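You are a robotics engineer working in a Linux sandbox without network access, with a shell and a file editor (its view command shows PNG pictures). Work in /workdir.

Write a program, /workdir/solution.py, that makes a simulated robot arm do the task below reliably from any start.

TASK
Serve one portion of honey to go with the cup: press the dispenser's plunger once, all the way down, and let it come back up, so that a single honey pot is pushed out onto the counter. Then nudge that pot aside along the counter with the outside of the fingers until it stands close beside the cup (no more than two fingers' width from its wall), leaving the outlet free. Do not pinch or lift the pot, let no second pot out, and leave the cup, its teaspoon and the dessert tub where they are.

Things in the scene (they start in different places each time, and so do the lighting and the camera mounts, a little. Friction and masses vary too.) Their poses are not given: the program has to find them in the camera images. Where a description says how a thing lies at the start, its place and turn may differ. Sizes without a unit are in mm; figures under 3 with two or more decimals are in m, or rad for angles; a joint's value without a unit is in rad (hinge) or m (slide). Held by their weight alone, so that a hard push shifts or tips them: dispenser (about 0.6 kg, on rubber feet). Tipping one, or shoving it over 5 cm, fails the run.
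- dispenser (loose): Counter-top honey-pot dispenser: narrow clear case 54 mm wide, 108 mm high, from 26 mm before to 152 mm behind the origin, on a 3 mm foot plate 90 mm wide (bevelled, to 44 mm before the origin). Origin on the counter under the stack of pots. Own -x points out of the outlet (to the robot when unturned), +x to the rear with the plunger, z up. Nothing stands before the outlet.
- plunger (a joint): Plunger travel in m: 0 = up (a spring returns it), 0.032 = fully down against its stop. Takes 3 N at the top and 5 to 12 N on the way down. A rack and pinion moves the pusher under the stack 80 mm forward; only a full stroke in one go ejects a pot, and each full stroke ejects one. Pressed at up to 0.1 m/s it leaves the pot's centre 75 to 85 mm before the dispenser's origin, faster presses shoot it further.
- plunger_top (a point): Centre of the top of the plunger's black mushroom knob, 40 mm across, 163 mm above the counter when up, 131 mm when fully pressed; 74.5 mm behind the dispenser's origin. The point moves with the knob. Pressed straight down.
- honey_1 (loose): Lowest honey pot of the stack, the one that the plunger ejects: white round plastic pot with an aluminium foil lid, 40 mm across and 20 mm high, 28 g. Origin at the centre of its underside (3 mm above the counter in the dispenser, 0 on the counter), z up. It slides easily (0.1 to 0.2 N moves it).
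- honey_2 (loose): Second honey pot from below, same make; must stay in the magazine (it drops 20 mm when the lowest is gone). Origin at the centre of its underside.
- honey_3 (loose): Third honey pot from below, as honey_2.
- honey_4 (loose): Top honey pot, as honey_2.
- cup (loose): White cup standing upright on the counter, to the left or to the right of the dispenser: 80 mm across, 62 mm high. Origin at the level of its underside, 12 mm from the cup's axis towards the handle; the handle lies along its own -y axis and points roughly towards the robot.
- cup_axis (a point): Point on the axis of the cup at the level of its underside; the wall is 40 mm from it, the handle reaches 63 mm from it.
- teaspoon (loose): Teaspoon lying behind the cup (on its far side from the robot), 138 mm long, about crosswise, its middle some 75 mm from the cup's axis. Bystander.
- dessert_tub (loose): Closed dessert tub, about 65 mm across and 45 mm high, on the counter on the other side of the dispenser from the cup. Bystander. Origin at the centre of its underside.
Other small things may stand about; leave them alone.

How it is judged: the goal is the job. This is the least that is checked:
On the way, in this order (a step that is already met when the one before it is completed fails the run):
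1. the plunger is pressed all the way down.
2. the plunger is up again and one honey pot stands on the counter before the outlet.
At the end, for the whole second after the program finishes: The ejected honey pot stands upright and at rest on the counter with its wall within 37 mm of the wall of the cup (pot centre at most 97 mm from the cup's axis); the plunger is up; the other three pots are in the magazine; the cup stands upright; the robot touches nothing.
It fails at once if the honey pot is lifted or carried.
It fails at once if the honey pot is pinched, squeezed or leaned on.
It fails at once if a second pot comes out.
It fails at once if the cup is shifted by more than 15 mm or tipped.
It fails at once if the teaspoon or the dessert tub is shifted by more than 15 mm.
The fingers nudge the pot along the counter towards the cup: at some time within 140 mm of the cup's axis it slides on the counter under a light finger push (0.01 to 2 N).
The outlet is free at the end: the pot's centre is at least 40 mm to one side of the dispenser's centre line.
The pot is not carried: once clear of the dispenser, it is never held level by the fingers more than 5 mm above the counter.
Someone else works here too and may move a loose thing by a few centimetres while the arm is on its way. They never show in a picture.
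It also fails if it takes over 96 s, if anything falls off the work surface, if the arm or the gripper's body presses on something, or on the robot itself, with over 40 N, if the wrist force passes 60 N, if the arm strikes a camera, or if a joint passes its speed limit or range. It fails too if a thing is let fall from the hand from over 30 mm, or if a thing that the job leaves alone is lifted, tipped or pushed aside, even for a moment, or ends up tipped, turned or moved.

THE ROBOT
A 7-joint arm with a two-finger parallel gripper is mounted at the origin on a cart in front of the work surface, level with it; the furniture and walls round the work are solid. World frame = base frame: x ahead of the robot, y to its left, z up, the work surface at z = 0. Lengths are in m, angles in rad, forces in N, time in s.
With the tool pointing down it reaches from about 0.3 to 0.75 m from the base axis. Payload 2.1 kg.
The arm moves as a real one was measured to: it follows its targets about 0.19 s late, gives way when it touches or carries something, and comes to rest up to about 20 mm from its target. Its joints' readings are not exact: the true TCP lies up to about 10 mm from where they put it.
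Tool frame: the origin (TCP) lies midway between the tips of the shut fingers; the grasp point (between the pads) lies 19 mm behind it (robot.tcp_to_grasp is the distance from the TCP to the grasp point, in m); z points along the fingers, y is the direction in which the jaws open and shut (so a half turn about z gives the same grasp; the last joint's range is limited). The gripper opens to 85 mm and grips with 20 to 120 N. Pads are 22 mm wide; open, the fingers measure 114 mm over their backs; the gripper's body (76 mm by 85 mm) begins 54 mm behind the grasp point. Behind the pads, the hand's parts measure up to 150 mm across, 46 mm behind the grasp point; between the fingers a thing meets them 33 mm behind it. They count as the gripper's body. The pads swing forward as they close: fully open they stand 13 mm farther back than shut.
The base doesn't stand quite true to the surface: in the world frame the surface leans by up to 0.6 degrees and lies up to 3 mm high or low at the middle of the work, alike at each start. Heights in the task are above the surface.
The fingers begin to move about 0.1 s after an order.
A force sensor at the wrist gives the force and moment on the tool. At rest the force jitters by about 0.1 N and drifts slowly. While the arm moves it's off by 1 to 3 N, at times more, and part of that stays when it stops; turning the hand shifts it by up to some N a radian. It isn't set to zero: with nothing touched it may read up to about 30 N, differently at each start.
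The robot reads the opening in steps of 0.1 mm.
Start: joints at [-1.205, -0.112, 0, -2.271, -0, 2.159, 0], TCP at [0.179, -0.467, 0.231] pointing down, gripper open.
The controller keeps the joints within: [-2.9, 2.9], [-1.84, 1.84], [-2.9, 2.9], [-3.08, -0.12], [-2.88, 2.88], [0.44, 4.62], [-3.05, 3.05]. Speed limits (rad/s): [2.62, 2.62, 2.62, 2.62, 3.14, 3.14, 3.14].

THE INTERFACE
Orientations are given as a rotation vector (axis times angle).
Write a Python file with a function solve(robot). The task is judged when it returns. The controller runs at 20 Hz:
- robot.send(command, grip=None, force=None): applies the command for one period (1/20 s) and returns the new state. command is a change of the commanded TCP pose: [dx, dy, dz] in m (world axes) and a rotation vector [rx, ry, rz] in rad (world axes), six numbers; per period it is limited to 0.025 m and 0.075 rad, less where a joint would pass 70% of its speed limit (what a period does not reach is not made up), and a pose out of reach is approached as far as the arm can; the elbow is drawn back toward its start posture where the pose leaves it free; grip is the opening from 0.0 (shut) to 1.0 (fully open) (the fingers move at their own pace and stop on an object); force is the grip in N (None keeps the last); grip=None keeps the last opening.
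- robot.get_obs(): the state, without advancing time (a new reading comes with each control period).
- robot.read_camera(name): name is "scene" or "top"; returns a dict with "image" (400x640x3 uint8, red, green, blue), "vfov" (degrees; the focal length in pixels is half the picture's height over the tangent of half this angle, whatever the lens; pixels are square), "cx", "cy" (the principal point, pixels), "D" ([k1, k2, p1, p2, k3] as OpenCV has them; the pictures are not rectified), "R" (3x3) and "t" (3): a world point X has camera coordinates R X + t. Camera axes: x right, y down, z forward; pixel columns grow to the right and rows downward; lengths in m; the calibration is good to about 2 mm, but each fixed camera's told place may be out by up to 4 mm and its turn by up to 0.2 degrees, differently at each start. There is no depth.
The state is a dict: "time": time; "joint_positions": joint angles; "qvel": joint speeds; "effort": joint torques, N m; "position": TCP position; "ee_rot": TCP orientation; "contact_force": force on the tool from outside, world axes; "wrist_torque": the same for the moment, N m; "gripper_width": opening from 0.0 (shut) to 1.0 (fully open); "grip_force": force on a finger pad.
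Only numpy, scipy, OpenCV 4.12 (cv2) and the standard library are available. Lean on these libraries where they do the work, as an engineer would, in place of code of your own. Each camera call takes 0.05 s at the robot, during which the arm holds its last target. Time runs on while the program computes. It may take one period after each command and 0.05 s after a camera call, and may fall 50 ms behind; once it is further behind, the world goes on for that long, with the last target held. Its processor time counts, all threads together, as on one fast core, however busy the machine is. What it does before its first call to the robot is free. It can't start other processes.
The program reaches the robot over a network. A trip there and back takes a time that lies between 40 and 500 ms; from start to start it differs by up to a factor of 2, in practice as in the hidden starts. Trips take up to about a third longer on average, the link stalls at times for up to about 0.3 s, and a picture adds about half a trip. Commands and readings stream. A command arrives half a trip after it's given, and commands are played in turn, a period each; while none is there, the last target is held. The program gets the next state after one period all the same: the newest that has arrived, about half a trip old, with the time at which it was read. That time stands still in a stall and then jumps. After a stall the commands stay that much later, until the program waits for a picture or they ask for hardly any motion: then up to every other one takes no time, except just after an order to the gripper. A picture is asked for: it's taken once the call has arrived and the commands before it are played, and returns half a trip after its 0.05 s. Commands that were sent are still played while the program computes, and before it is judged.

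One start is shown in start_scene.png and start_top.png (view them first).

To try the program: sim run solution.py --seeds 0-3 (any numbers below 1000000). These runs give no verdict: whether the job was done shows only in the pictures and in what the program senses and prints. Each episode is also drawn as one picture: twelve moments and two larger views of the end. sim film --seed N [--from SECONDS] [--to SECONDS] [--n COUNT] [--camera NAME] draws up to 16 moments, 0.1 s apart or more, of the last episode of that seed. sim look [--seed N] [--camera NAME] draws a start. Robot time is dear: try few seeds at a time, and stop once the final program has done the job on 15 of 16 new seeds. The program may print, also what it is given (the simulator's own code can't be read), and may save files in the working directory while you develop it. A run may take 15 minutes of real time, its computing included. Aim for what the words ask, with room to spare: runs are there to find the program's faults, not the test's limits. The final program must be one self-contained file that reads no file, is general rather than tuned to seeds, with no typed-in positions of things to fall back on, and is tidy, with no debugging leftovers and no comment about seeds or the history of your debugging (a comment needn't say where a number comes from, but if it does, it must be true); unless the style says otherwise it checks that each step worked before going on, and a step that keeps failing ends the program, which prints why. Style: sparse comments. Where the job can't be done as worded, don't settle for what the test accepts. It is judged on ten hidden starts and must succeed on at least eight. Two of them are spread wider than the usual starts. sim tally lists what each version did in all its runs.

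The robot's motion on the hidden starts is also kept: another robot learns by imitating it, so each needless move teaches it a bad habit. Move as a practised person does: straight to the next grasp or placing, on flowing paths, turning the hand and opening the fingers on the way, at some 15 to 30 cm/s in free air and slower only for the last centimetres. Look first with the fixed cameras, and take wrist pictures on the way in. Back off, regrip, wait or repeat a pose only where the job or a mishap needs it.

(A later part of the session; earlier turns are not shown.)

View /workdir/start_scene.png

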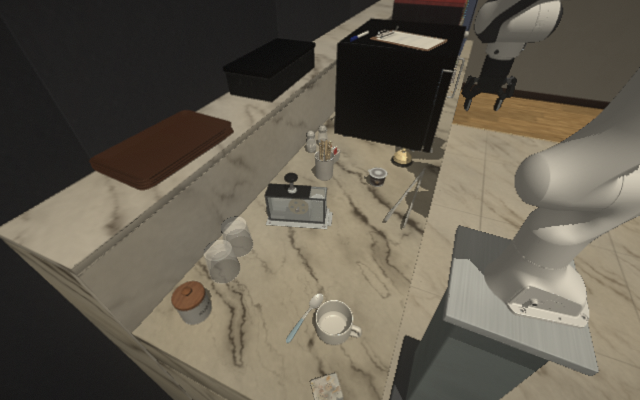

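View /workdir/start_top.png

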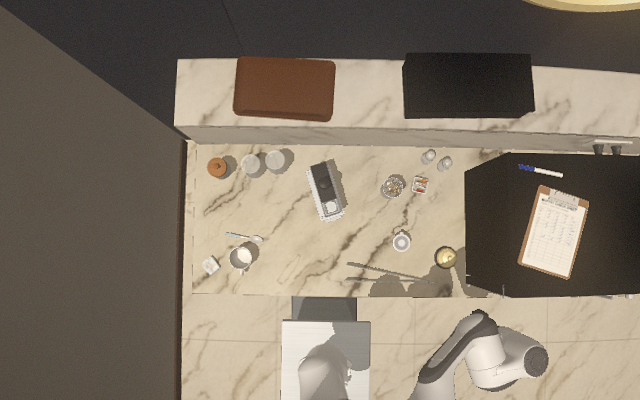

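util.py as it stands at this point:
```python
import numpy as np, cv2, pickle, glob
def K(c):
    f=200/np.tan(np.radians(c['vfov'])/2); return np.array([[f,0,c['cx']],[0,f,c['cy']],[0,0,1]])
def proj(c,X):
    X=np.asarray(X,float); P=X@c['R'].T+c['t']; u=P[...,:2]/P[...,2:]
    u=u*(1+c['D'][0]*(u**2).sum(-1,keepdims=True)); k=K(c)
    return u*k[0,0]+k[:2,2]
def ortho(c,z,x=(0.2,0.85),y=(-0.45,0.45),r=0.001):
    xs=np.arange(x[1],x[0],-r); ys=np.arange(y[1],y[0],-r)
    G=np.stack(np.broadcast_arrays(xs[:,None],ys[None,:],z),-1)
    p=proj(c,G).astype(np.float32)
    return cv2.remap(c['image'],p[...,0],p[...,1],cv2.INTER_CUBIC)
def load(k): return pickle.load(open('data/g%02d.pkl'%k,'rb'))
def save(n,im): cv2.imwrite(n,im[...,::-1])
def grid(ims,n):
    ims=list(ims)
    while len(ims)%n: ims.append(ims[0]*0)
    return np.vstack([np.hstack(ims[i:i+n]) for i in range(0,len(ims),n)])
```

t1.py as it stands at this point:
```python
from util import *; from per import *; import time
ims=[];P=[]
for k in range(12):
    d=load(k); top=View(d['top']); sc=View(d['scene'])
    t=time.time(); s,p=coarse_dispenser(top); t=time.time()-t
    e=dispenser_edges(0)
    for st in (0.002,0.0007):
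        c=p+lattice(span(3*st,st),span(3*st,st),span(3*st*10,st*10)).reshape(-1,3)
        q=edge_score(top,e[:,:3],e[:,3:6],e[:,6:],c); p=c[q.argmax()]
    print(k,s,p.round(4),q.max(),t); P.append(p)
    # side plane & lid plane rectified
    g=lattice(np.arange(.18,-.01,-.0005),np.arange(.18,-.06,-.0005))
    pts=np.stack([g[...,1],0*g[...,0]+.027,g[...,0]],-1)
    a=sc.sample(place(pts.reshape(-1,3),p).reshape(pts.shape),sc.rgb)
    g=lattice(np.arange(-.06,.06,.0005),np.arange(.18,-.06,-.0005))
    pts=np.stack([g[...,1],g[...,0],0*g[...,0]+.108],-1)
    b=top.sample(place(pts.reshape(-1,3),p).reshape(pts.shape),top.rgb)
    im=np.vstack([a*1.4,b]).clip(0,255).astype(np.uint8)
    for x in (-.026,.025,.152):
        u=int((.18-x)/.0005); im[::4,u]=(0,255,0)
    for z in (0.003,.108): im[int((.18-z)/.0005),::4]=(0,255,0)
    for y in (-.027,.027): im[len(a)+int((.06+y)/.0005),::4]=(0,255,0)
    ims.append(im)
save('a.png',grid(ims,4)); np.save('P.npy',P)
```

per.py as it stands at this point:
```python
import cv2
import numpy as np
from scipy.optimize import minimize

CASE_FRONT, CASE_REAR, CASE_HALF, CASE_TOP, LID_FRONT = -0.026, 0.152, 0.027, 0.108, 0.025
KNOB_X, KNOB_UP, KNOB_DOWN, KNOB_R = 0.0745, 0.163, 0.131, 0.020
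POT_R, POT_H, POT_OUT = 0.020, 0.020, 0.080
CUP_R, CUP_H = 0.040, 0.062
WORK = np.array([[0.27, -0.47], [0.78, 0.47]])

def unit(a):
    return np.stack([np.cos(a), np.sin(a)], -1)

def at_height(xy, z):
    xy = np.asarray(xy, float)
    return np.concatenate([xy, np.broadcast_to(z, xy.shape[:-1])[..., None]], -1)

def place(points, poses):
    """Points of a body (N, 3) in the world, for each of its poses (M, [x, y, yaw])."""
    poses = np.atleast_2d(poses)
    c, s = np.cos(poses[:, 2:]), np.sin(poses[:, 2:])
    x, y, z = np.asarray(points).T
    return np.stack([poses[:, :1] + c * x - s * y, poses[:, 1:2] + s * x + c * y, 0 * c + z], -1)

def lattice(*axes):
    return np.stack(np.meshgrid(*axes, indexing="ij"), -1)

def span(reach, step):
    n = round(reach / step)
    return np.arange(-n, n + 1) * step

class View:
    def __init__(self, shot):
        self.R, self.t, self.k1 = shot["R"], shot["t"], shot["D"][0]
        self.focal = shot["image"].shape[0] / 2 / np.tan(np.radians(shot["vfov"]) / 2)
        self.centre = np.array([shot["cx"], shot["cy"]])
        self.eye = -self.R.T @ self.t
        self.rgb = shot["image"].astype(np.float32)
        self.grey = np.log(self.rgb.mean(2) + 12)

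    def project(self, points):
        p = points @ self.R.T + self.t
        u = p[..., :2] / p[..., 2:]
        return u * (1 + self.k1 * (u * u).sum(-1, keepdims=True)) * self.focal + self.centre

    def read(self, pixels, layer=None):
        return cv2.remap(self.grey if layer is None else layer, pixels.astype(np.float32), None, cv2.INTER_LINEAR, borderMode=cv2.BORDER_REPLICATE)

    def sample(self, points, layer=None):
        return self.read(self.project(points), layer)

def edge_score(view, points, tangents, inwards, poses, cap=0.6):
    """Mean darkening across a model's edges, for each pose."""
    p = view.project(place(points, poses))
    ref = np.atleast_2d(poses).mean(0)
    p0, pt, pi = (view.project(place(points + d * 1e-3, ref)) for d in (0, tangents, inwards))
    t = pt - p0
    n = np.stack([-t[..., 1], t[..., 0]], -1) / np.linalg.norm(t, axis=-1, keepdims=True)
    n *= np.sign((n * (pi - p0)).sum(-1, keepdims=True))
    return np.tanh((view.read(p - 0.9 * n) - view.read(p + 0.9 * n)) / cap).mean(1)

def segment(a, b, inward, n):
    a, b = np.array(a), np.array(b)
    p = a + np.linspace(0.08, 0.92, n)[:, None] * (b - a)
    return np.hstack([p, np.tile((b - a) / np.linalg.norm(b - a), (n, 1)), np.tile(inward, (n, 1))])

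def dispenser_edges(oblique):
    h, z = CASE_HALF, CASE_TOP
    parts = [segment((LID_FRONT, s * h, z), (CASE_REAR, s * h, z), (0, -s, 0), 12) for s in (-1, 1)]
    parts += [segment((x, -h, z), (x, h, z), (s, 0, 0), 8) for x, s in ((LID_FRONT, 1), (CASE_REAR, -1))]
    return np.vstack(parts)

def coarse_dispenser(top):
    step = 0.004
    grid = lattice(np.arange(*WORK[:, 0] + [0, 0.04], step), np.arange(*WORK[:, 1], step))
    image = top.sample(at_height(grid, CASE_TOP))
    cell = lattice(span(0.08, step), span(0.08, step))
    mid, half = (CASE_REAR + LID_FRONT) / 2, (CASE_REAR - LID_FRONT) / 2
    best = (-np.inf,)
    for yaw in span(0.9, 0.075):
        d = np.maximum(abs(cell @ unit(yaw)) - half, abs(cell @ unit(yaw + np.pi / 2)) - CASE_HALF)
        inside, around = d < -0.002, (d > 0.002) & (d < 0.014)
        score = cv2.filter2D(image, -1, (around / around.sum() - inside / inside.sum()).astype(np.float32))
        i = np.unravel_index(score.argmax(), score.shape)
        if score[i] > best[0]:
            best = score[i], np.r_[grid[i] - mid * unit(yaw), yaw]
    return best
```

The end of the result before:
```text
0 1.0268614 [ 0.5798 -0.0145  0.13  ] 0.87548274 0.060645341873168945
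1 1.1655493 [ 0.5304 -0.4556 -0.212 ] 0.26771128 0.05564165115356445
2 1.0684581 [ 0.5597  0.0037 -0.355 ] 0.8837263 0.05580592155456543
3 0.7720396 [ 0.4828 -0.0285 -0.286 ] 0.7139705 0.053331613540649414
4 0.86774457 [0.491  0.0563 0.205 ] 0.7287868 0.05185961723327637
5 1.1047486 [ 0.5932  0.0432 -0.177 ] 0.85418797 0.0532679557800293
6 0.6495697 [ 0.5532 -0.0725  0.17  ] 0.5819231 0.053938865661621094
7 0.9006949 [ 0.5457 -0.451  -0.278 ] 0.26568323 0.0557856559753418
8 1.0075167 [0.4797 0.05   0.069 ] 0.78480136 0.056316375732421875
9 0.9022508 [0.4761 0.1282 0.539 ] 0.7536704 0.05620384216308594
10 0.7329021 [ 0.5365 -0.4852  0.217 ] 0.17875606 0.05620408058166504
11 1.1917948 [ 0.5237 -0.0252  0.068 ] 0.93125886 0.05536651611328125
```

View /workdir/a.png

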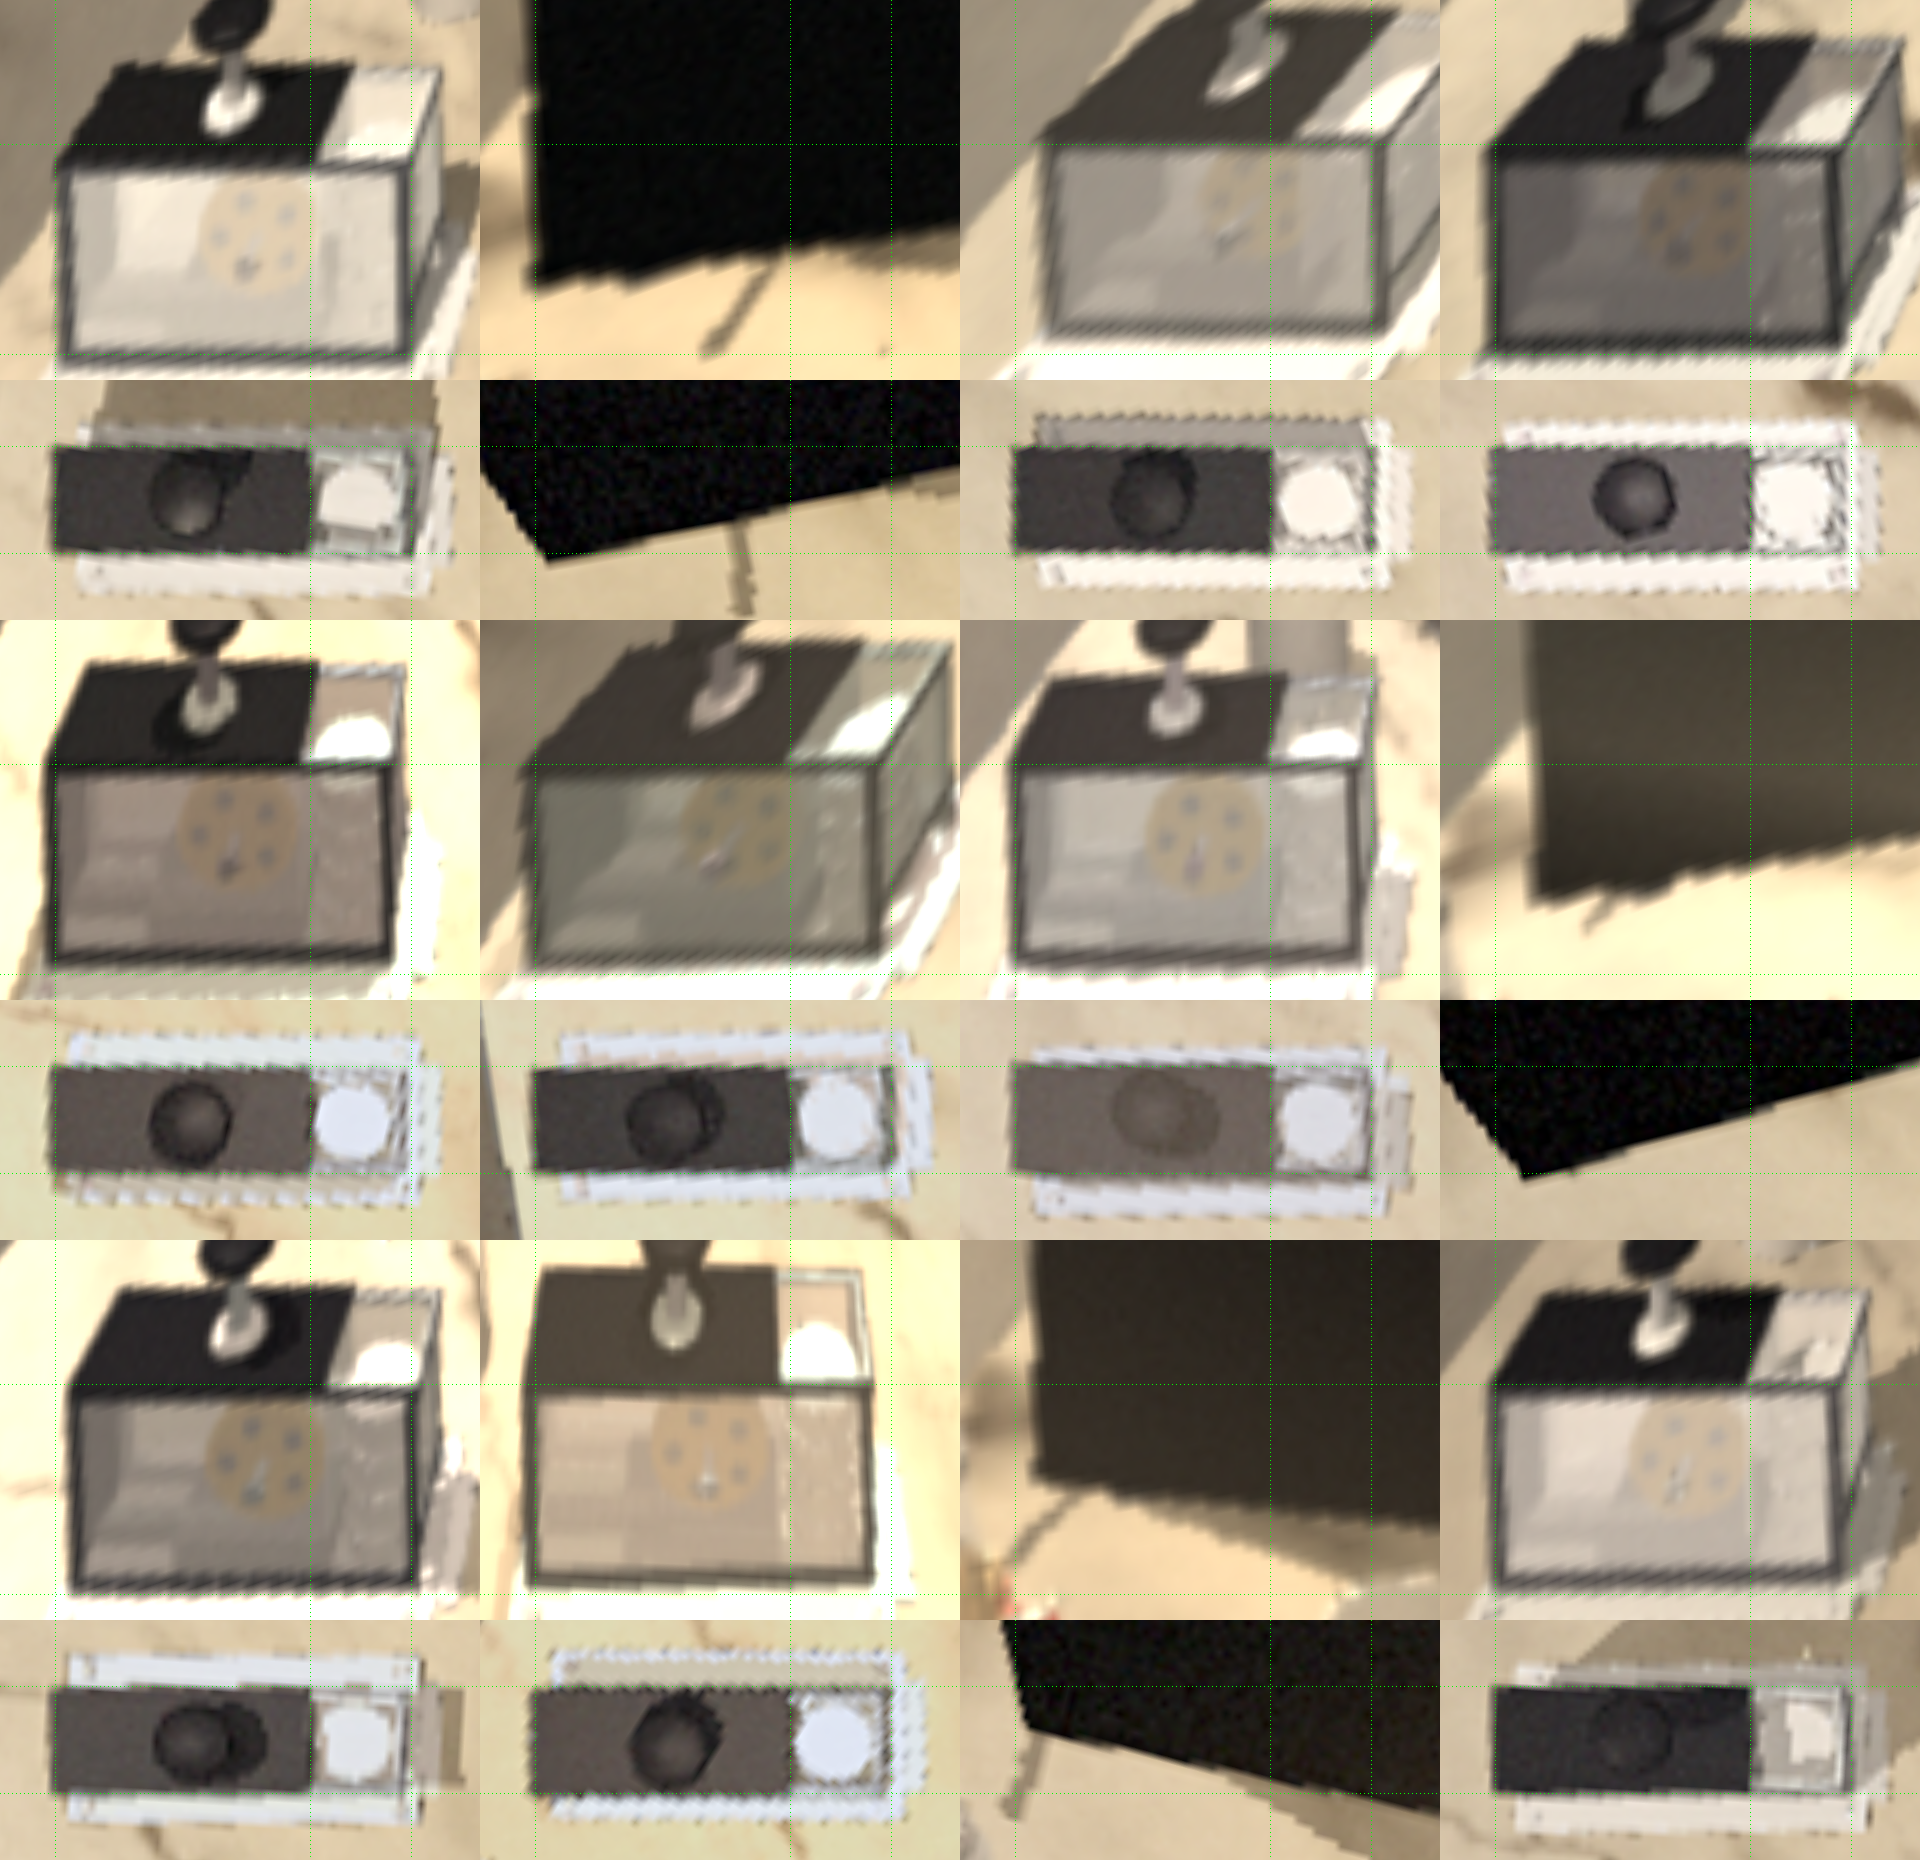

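```bash
cd /workdir; python3 - <<'E'
s=open('per.py').read()
s=s[:s.index('def edge_score')]
s=s.replace('''        self.R, self.t, self.k1 = shot["R"], shot["t"], shot["D"][0]''','''        self.R, self.t, self.k1 = shot["R"], shot["t"], float(shot["D"][0])''')
s+='''
def climb(score, start, reach, step, rounds=3):
    """Grid search round start, then on ever finer grids; returns the best point and its score."""
    best, reach, step = np.array(start, float), np.array(reach), np.array(step)
    for _ in range(rounds):
        tried = best + lattice(*map(span, reach, step)).reshape(-1, len(best))
        scores = score(tried)
        best, reach, step = tried[scores.argmax()], step, step / 3
    return best, scores.max()

def edge(a, b, outward, n):
    """Pairs of (light, dark) points across the edge from a to b."""
    line = np.linspace(a, b, 2 * n + 1)[1::2]
    return np.stack([line + np.array(outward) * 0.0025, line - np.array(outward) * 0.0025], 1)

def lid_pairs():
    h, z = CASE_HALF, CASE_TOP
    sides = [edge((LID_FRONT, s * h, z), (CASE_REAR, s * h, z), (0, s, 0), 10) for s in (-1, 1)]
    ends = [edge((x, -h, z), (x, h, z), (s, 0, 0), 8) for x, s in ((LID_FRONT, -1), (CASE_REAR, 1))]
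    return np.vstack(sides + ends)

def frame_pairs(side):
    """The lid and the dark frame of the side wall that faces an oblique camera."""
    y, z = side * CASE_HALF, CASE_TOP
    x0, x1, z0, z1 = CASE_FRONT + 0.004, CASE_REAR - 0.004, 0.008, CASE_TOP - 0.005
    return np.vstack([
        edge((LID_FRONT, -y, z), (CASE_REAR, -y, z), (0, -side, 0), 8),
        edge((LID_FRONT, -y, z), (LID_FRONT, y, z), (-1, 0, 0), 6),
        edge((CASE_REAR, -y, z), (CASE_REAR, y, z), (1, 0, 0), 4),
        edge((x0, y, z1), (x1, y, z1), (0, 0, -1.4), 8),
        edge((x0, y, z0), (x1, y, z0), (0, 0, 1.4), 6),
        edge((x0, y, 0.002), (x1, y, 0.002), (0, 0, -1.4), 8),
        edge((x0, y, z0), (x0, y, z1), (1, 0, 0), 6),
        edge((x1, y, z0), (x1, y, z1), (-1, 0, 0), 6),
    ])

def contrast(view, pairs, poses):
    grey = view.sample(place(pairs.reshape(-1, 3), poses))
    return np.tanh((grey[:, 0::2] - grey[:, 1::2]) / 0.4).mean(1)

def find_dispenser(top):
    step = 0.005
    grid = lattice(*(np.arange(lo, hi, step) for lo, hi in WORK.T))
    image = top.sample(at_height(grid, CASE_TOP))
    cell = lattice(span(0.08, step), span(0.08, step))
    mid, half = (CASE_REAR + LID_FRONT) / 2, (CASE_REAR - LID_FRONT) / 2
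    best, pose = -np.inf, None
    for yaw in span(1.0, 0.1):
        u, v = cell @ unit(yaw), cell @ unit(yaw + np.pi / 2)
        d = np.maximum(abs(u) - half, abs(v) - CASE_HALF)
        inside, around = d < -0.002, (d > 0.002) & (d < 0.014)
        sides = around & (v > CASE_HALF), around & (v < -CASE_HALF), around & (u < -half)
        score = np.min([cv2.filter2D(image, -1, (s / s.sum() - inside / inside.sum()).astype(np.float32)) for s in sides], 0)
        i = np.unravel_index(score.argmax(), score.shape)
        if score[i] > best:
            best, pose = score[i], np.r_[grid[i] - mid * unit(yaw), yaw]
    pairs = lid_pairs()
    return climb(lambda p: contrast(top, pairs, p), pose, (0.009, 0.009, 0.09), (0.003, 0.003, 0.03))

def track_dispenser(scene, pose, wide=False):
    pairs = frame_pairs(np.sign((scene.eye[:2] - pose[:2]) @ unit(pose[2] + np.pi / 2)))
    reach = (0.064, 0.064, 0.3) if wide else (0.012, 0.016, 0.05)
    return climb(lambda p: contrast(scene, pairs, p), pose, reach, (0.004, 0.004, 0.05))

RIM_R = CUP_R - 0.0012
def rim_score(view, centres):
    """How well a thin light ring at the cup's height shows round each centre."""
    ring = unit(np.arange(32) * np.pi / 16)
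    rim, inner, outer = (view.sample(at_height(centres[:, None] + r * ring, CUP_H)) for r in (RIM_R, RIM_R - 0.0045, RIM_R + 0.0045))
    return (np.tanh((rim - inner) / 0.12) + 0.5 * np.tanh((rim - outer) / 0.12)).mean(1) / 1.5

def rim_map(view, grid, step):
    image = view.sample(at_height(grid, CUP_H))
    cell = lattice(span(0.05, step), span(0.05, step))
    ridge = np.tanh((image - cv2.GaussianBlur(image, (0, 0), 0.004 / step)) / 0.06)
    ring = np.exp(-((np.linalg.norm(cell, axis=-1) - RIM_R) / 0.002) ** 2)
    inner = np.exp(-((np.linalg.norm(cell, axis=-1) - RIM_R+0.005) / 0.002) ** 2)
    return cv2.filter2D(ridge, -1, (ring / ring.sum()-inner/inner.sum()).astype(np.float32))
'''
open('per.py','w').write(s)
E
cat > t1.py <<'E'
from util import *; from per import *; import time
ims=[]
for k in range(12):
    d=load(k); top=View(d['top']); sc=View(d['scene'])
    t=time.time(); p,s=find_dispenser(top); t1=time.time()
    p2,s2=track_dispenser(sc,p); t2=time.time()
    p3,s3=track_dispenser(sc,p+[.03,-.035,.12],True); t3=time.time()
    print(k,p.round(4),round(s,2),(p2-p).round(4),round(s2,2),(p3-p2).round(4),np.round([t1-t,t2-t1,t3-t2],3))
    g=lattice(*(np.arange(lo, hi, .002) for lo, hi in WORK.T))
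    for v in (top,sc):
        t=time.time();m=rim_map(v,g,.002); out=[]
        for j in range(4):
            i=np.unravel_index(m.argmax(),m.shape); c,q=climb(lambda c:rim_score(v,c),g[i],(.002,.002),(.002,.002)); out.append((c.round(3).tolist(),round(float(m[i]),2),round(float(q),2))); m[np.linalg.norm(g-g[i],axis=-1)<.03]=0
        print('   ',out,round(time.time()-t,3))
E
python3 t1.py
```

```text
0 [ 0.5796 -0.0138  0.1233] 0.93 [-0.0071  0.      0.0444] 0.61 [ 0.0002  0.0001 -0.0022] [0.075 0.008 0.176]
    [([0.695, 0.393], 1.04, 0.51), ([0.477, 0.355], 0.99, 0.46), ([0.474, 0.304], 0.75, 0.37), ([0.705, 0.138], 0.73, 0.39)] 0.033
    [([0.693, 0.392], 1.32, 0.52), ([0.471, 0.356], 0.98, 0.66), ([0.374, -0.325], 0.69, 0.22), ([0.728, -0.033], 0.53, 0.53)] 0.028
1 [ 0.5863  0.0576 -0.1467] 0.95 [ 0.0053 -0.0013 -0.0389] 0.6 [-0.0002  0.0006 -0.0022] [0.068 0.005 0.085]
    [([0.689, 0.397], 1.08, 0.47), ([0.462, 0.329], 0.78, 0.49), ([0.623, -0.216], 0.7, 0.39), ([0.606, -0.19], 0.68, 0.46)] 0.023
    [([0.697, 0.388], 1.33, 0.53), ([0.466, 0.324], 1.05, 0.63), ([0.382, -0.329], 0.79, 0.29), ([0.441, 0.362], 0.61, 0.33)] 0.023
2 [ 0.5598  0.0041 -0.36  ] 0.95 [-0.0071  0.0013 -0.0444] 0.51 [ 0.0002 -0.0003 -0.0022] [0.066 0.005 0.094]
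    [([0.696, 0.393], 1.19, 0.59), ([0.48, 0.199], 0.81, 0.47), ([0.708, 0.166], 0.68, 0.32), ([0.624, -0.224], 0.59, 0.28)] 0.024
    [([0.693, 0.386], 1.23, 0.53), ([0.474, 0.196], 0.9, 0.65), ([0.652, 0.401], 0.81, 0.38), ([0.368, -0.334], 0.7, 0.24)] 0.023
3 [ 0.4831 -0.0275 -0.2967] 0.78 [ 0.004   0.0004 -0.0333] 0.58 [-0.0002  0.0001 -0.0022] [0.068 0.005 0.089]
    [([0.691, 0.388], 1.1, 0.53), ([0.705, 0.173], 0.86, 0.43), ([0.408, -0.276], 0.72, 0.42), ([0.691, 0.254], 0.71, 0.41)] 0.024
    [([0.698, 0.388], 1.25, 0.5), ([0.402, -0.194], 0.88, 0.38), ([0.412, -0.275], 0.8, 0.55), ([0.377, -0.341], 0.76, 0.33)] 0.024
4 [0.4909 0.0568 0.2033] 0.79 [ 0.0058 -0.0053  0.0167] 0.56 [-0.0016  0.013  -0.1133] [0.066 0.005 0.085]
    [([0.691, 0.391], 1.13, 0.52), ([0.514, -0.246], 0.83, 0.41), ([0.626, -0.218], 0.75, 0.38), ([0.702, 0.176], 0.67, 0.33)] 0.025
    [([0.699, 0.388], 1.18, 0.48), ([0.523, -0.249], 0.96, 0.6), ([0.38, -0.342], 0.84, 0.22), ([0.662, 0.417], 0.8, 0.39)] 0.025
5 [ 0.5933  0.0436 -0.18  ] 0.92 [ 0.0058 -0.0013 -0.0333] 0.5 [ 0.0002 -0.0003  0.0033] [0.066 0.005 0.092]
    [([0.688, 0.391], 1.08, 0.55), ([0.699, 0.177], 0.84, 0.45), ([0.685, 0.257], 0.83, 0.44), ([0.619, -0.219], 0.78, 0.43)] 0.025
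    [([0.694, 0.388], 1.2, 0.49), ([0.433, -0.224], 0.72, 0.45), ([0.661, 0.298], 0.7, 0.49), ([0.654, 0.406], 0.69, 0.41)] 0.025
6 [ 0.5513 -0.0722  0.1667] 0.63 [ 0.0053 -0.0089  0.0444] 0.58 [-0.0002  0.0006 -0.0022] [0.071 0.005 0.101]
    [([0.692, 0.39], 1.03, 0.47), ([0.627, -0.222], 0.78, 0.4), ([0.407, 0.316], 0.72, 0.28), ([0.694, 0.178], 0.46, 0.3)] 0.025
    [([0.698, 0.388], 1.22, 0.5), ([0.41, 0.313], 0.97, 0.52), ([0.38, -0.339], 0.74, 0.24), ([0.707, -0.102], 0.63, 0.43)] 0.025
7 [ 0.5573 -0.0838 -0.0633] 0.75 [-0.0044  0.004  -0.0667] 0.48 [-0.0002  0.0001 -0.0022] [0.07  0.005 0.087]
    [([0.692, 0.393], 1.09, 0.46), ([0.708, 0.182], 0.92, 0.36), ([0.691, 0.26], 0.79, 0.35), ([0.472, 0.313], 0.71, 0.26)] 0.026
    [([0.693, 0.389], 1.21, 0.51), ([0.468, 0.31], 1.05, 0.54), ([0.652, 0.41], 0.77, 0.4), ([0.376, -0.333], 0.76, 0.25)] 0.026
8 [0.4796 0.0495 0.07  ] 0.84 [-0.0084 -0.0049  0.0333] 0.57 [-0.0002 -0.0003  0.0033] [0.071 0.006 0.087]
    [([0.698, 0.393], 1.04, 0.51), ([0.628, -0.216], 0.77, 0.39), ([0.474, -0.186], 0.7, 0.37), ([0.677, 0.258], 0.62, 0.34)] 0.025
    [([0.692, 0.39], 1.23, 0.51), ([0.467, -0.187], 0.95, 0.62), ([0.377, -0.329], 0.79, 0.26), ([0.656, 0.224], 0.57, 0.4)] 0.024
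9 [0.4753 0.1292 0.5333] 0.83 [ 0.008  -0.0027  0.0278] 0.5 [-0.0002  0.0001 -0.0022] [0.069 0.005 0.086]
    [([0.691, 0.391], 1.03, 0.46), ([0.526, 0.341], 0.85, 0.44), ([0.621, -0.217], 0.77, 0.39), ([0.274, -0.408], 0.68, 0.31)] 0.023
    [([0.699, 0.387], 1.13, 0.47), ([0.532, 0.337], 0.94, 0.57), ([0.665, 0.296], 0.75, 0.51), ([0.376, -0.338], 0.73, 0.29)] 0.023
10 [ 0.5185 -0.0705 -0.38  ] 0.81 [ 0.     -0.0013 -0.05  ] 0.45 [-0.0002  0.001  -0.0022] [0.067 0.005 0.084]
    [([0.693, 0.394], 1.07, 0.52), ([0.463, -0.346], 0.75, 0.46), ([0.628, -0.196], 0.68, 0.36), ([0.472, -0.315], 0.63, 0.28)] 0.024
    [([0.698, 0.388], 1.16, 0.5), ([0.658, 0.419], 0.75, 0.37), ([0.45, -0.247], 0.54, 0.27), ([0.377, -0.332], 0.53, 0.28)] 0.024
11 [ 0.5239 -0.0252  0.0667] 0.97 [ 0.0044 -0.0004 -0.0333] 0.65 [-0.0002  0.0006 -0.0022] [0.069 0.005 0.087]
    [([0.686, 0.39], 1.14, 0.54), ([0.441, -0.343], 0.85, 0.56), ([0.619, -0.221], 0.54, 0.3), ([0.645, 0.126], 0.53, 0.31)] 0.025
    [([0.693, 0.386], 1.37, 0.55), ([0.679, -0.062], 0.64, 0.48), ([0.647, -0.469], 0.64, 0.27), ([0.623, 0.175], 0.58, 0.35)] 0.025
```

```bash
cd /workdir; cat > t2.py <<'E'
from util import *; from per import *
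for n,f in (('top','a.png'),('scene','b.png')):
  ims=[]
  for k in range(12):
    d=load(k); v=View(d[n])
    g=lattice(np.arange(.8,.25,-.0015),np.arange(.47,-.47,-.0015))
    o=np.log(v.sample(at_height(g,0.03),v.rgb)+12); c=o[...,2]-o[...,0]; m=np.median(c); print(m,end=' ')
    ims.append(cv2.applyColorMap(((c-m)*300+80).clip(0,255).astype(np.uint8),cv2.COLORMAP_TURBO)[...,::-1])
  save(f,grid(ims,3))
E
python3 t2.py
```

View /workdir/a.png

View /workdir/b.png

```text
-0.2539096 -0.30360556 -0.23491669 -0.21799278 -0.24892569 -0.22297764 -0.20522594 -0.2392726 -0.2499156 -0.26102304 -0.26454878 -0.24546194 -0.2860341 -0.3572297 -0.2651086 -0.2616477 -0.31581783 -0.30854034 -0.2621603 -0.28223753 -0.2727747 -0.356112 -0.33155203 -0.2814846
```

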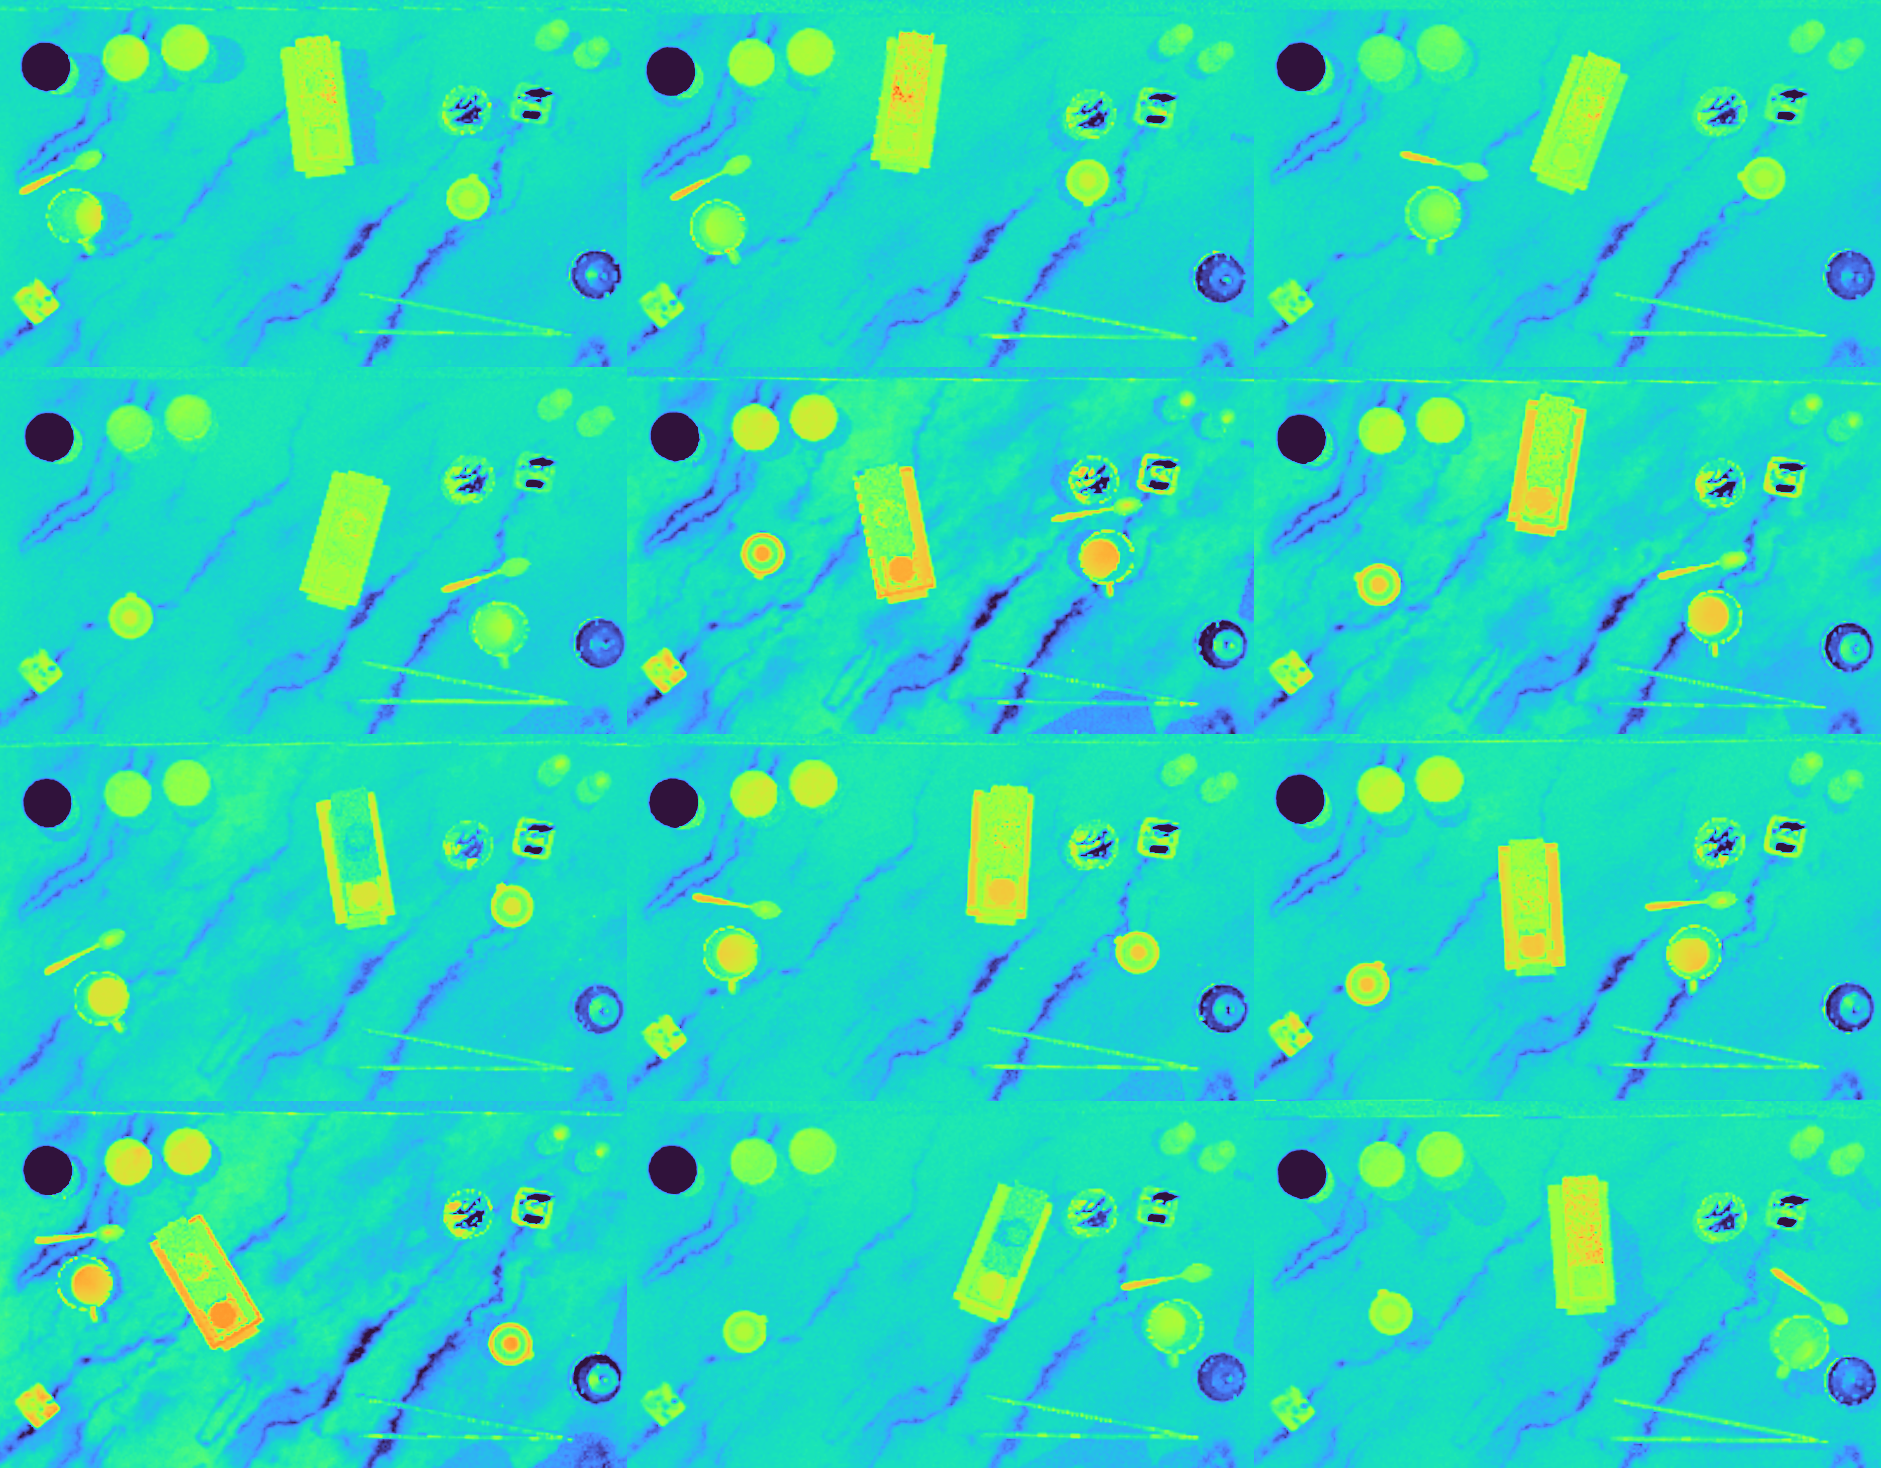

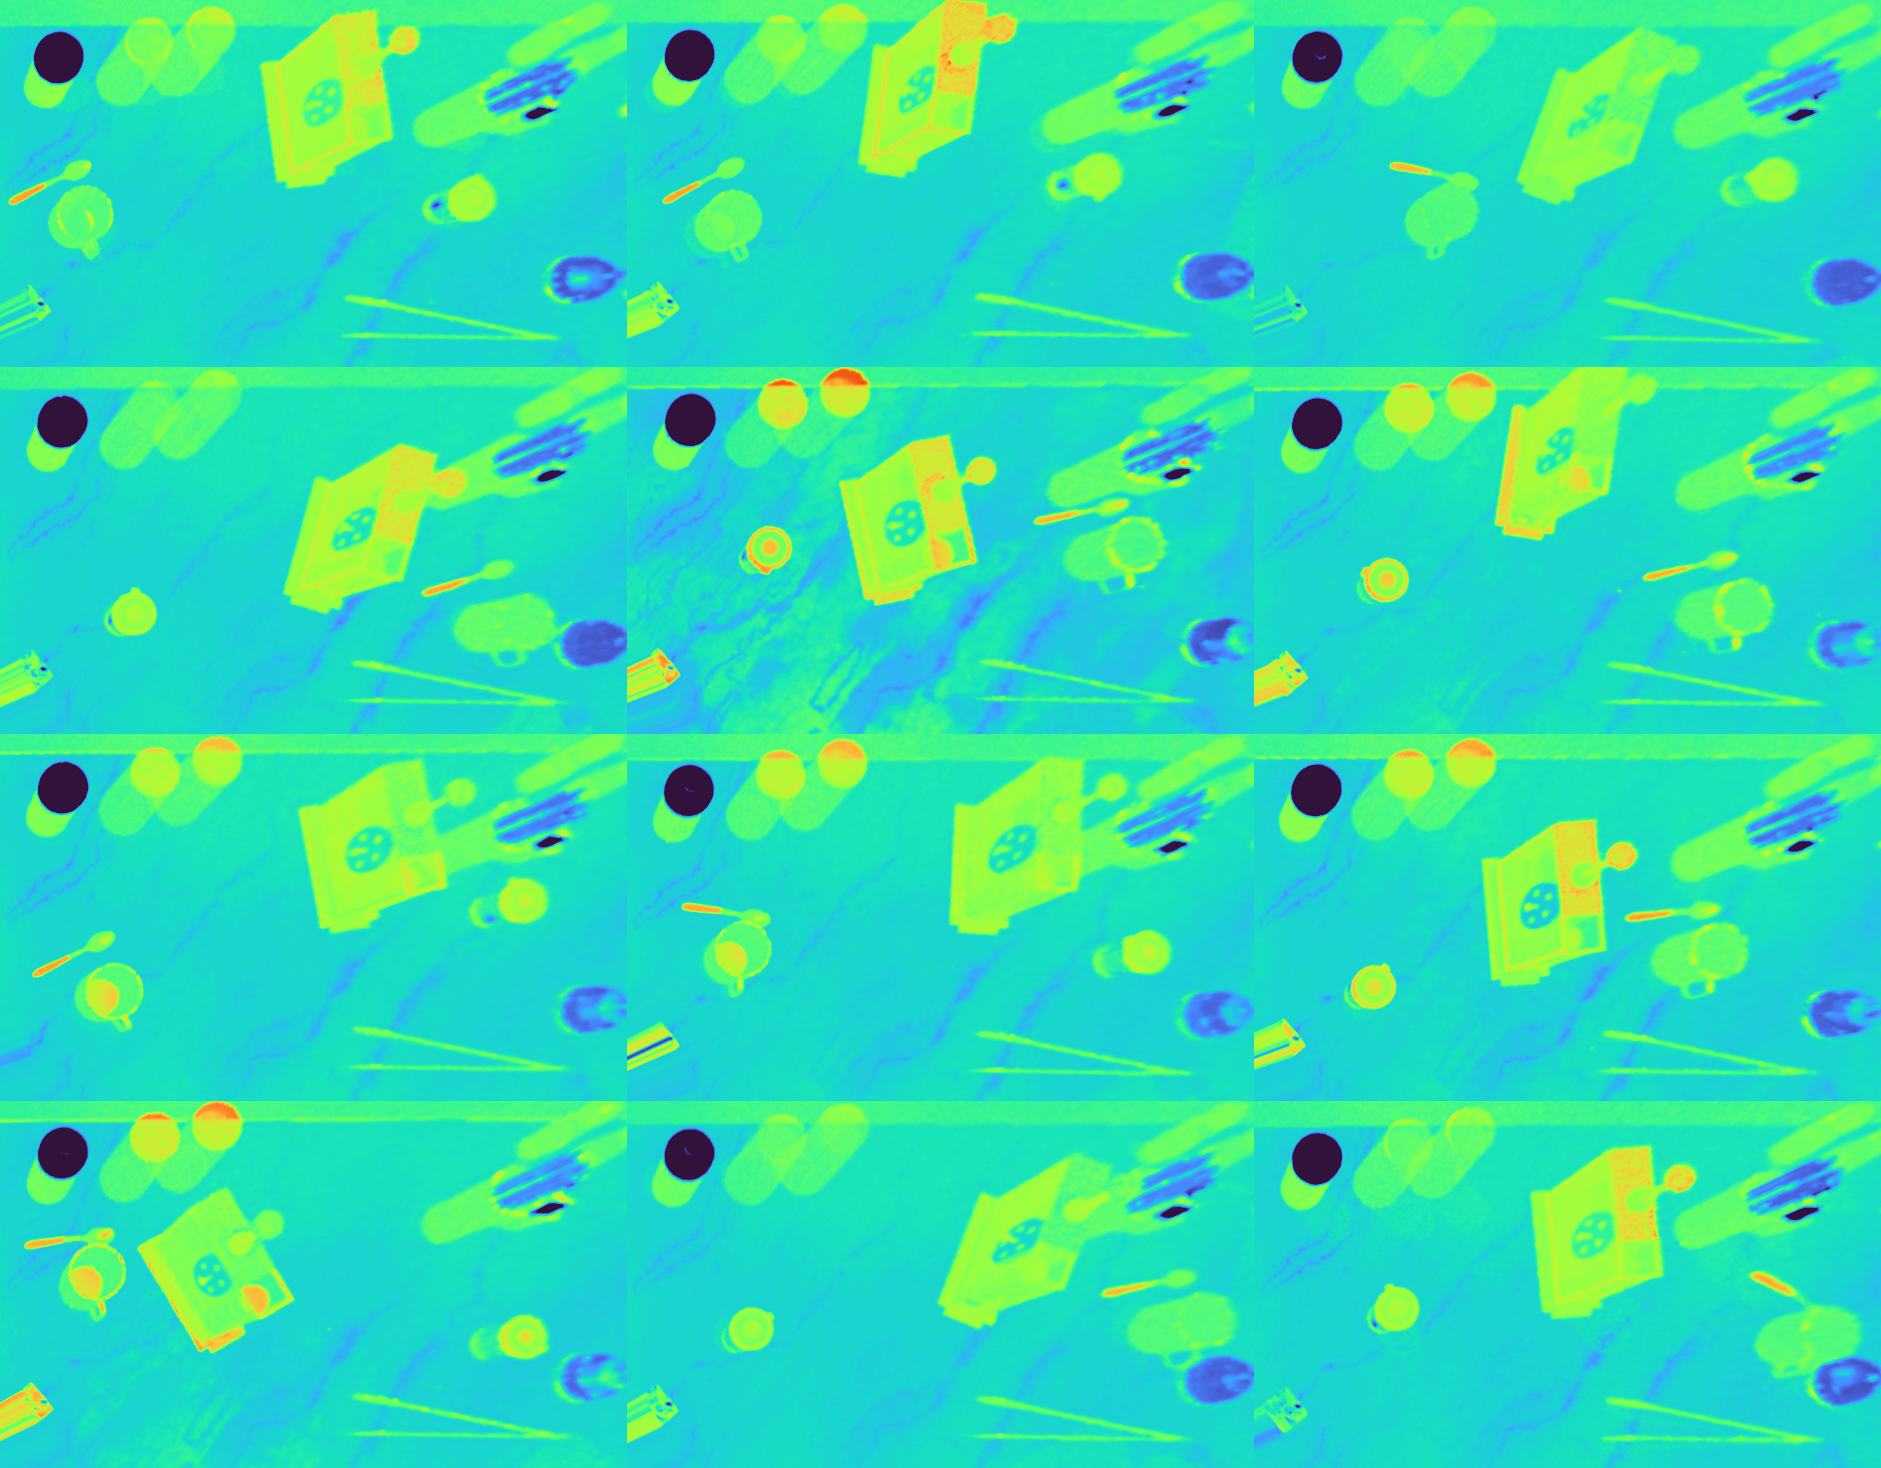

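```bash
cd /workdir; cat per.py > ex1.py; cat >> ex1.py <<'E'
import pickle
from scipy.spatial.transform import Rotation as Rot
def down(yaw): return Rot.from_euler('z',yaw)*Rot.from_euler('x',np.pi)
def solve(robot):
    log=[];shots=[]
    S=dict(o=robot.get_obs())
    S['p']=S['o']['position'].copy(); S['r']=Rot.from_rotvec(S['o']['ee_rot'])
    def step(p,r,**k):
        S['o']=robot.send(np.r_[p-S['p'],(r*S['r'].inv()).as_rotvec()],**k); S['p']=p;S['r']=r; log.append((p,r.as_rotvec(),S['o']))
    def move(p,r,T,**k):
        p0,r0=S['p'],S['r']; w=(r*r0.inv()).as_rotvec(); n=int(T*20)
        for i in range(1,n+1):
            s=i/n; s=s*s*(3-2*s); step(p0+(p-p0)*s,Rot.from_rotvec(w*s)*r0,**k)
    def hold(n):
        for i in range(n): step(S['p'],S['r'])
    def shot(n,tag):
        c=robot.read_camera(n); shots.append((tag,n,c,robot.get_obs(),len(log))); return View(c)
    top=shot('top','s'); sc=shot('scene','s')
    d,_=find_dispenser(top); d2,_=track_dispenser(sc,d); d=(d+d2)/2
    k=d[:2]+KNOB_X*unit(d[2]); r=down(d[2])
    move(np.r_[k,.2],r,3,grip=0); hold(20)
    sc=shot('scene','hover'); shot('top','hover'); print(d2,track_dispenser(sc,d,True))
    move(S['p']+np.r_[k,.2]-S['o']['position'],r,.5); hold(15)
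    f0=S['o']['contact_force']
    for i in range(120):
        step(S['p']-[0,0,.0015],r)
        if S['o']['contact_force'][2]-f0[2]>18: break
    hold(8); shot('scene','down')
    move(np.r_[S['p'][:2],.2],r,.8); hold(5); shot('scene','up'); shot('top','up')
    pot=d[:2]-.08*unit(d[2]); n=unit(d[2]+np.pi/2)*(1 if d[0]>.54 else -1)
    move(np.r_[pot-.05*n-.01*unit(d[2]),.16],r,1.2)
    g=np.r_[pot-.05*n,.03]
    move(g,r,1.2); hold(15)
    g[2]=.012
    move(S['p']+g-S['o']['position'],r,.5); hold(15)
    shot('scene','beside'); shot('top','beside')
    for j in range(2):
        move(S['p']+np.r_[n*.09,0],r,1.5); hold(10); shot('scene','push')
    move(S['p']+np.r_[-n*.02,.1],r,1.); shot('scene','end'); shot('top','end')
    pickle.dump((log,shots),open('/workdir/data/e_%d.pkl'%int(d[0]*1000),'wb'))
E
sim run ex1.py --seeds 0,3; ls data pics
```

```text
seed 0: ran (30.74 s, 0.18 s of it while the program computed)
  peaks (forces smoothed over 0.04 s; joint_speed as a share of its limit): {'wrist_N': 28.68, 'joint_speed': 0.3}
  printed:
    [ 0.55270832  0.00546352 -0.40444444] (array([ 0.55270832,  0.00568575, -0.41      ]), np.float32(0.5017916))
seed 3: ran (28.28 s, 0.29 s of it while the program computed)
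  peaks (forces smoothed over 0.04 s; joint_speed as a share of its limit): {'wrist_N': 27.84, 'joint_speed': 0.25}
  printed:
    [ 0.48711939 -0.02706868 -0.33      ] (array([ 0.48200828, -0.03262424, -0.25222222]), np.float32(0.562105))
seed 0 drawn, picture: /workdir/pics/film_14_0.png
seed 3 drawn, picture: /workdir/pics/film_14_3.png
2 run
data:
e_485.pkl
e_556.pkl
g00.pkl
g01.pkl
g02.pkl
g03.pkl
g04.pkl
g05.pkl
g06.pkl
g07.pkl
g08.pkl
g09.pkl
g10.pkl
g11.pkl

pics:
film_14_0.png
film_14_3.png
look_1.png
look_2.png
look_3.png
```

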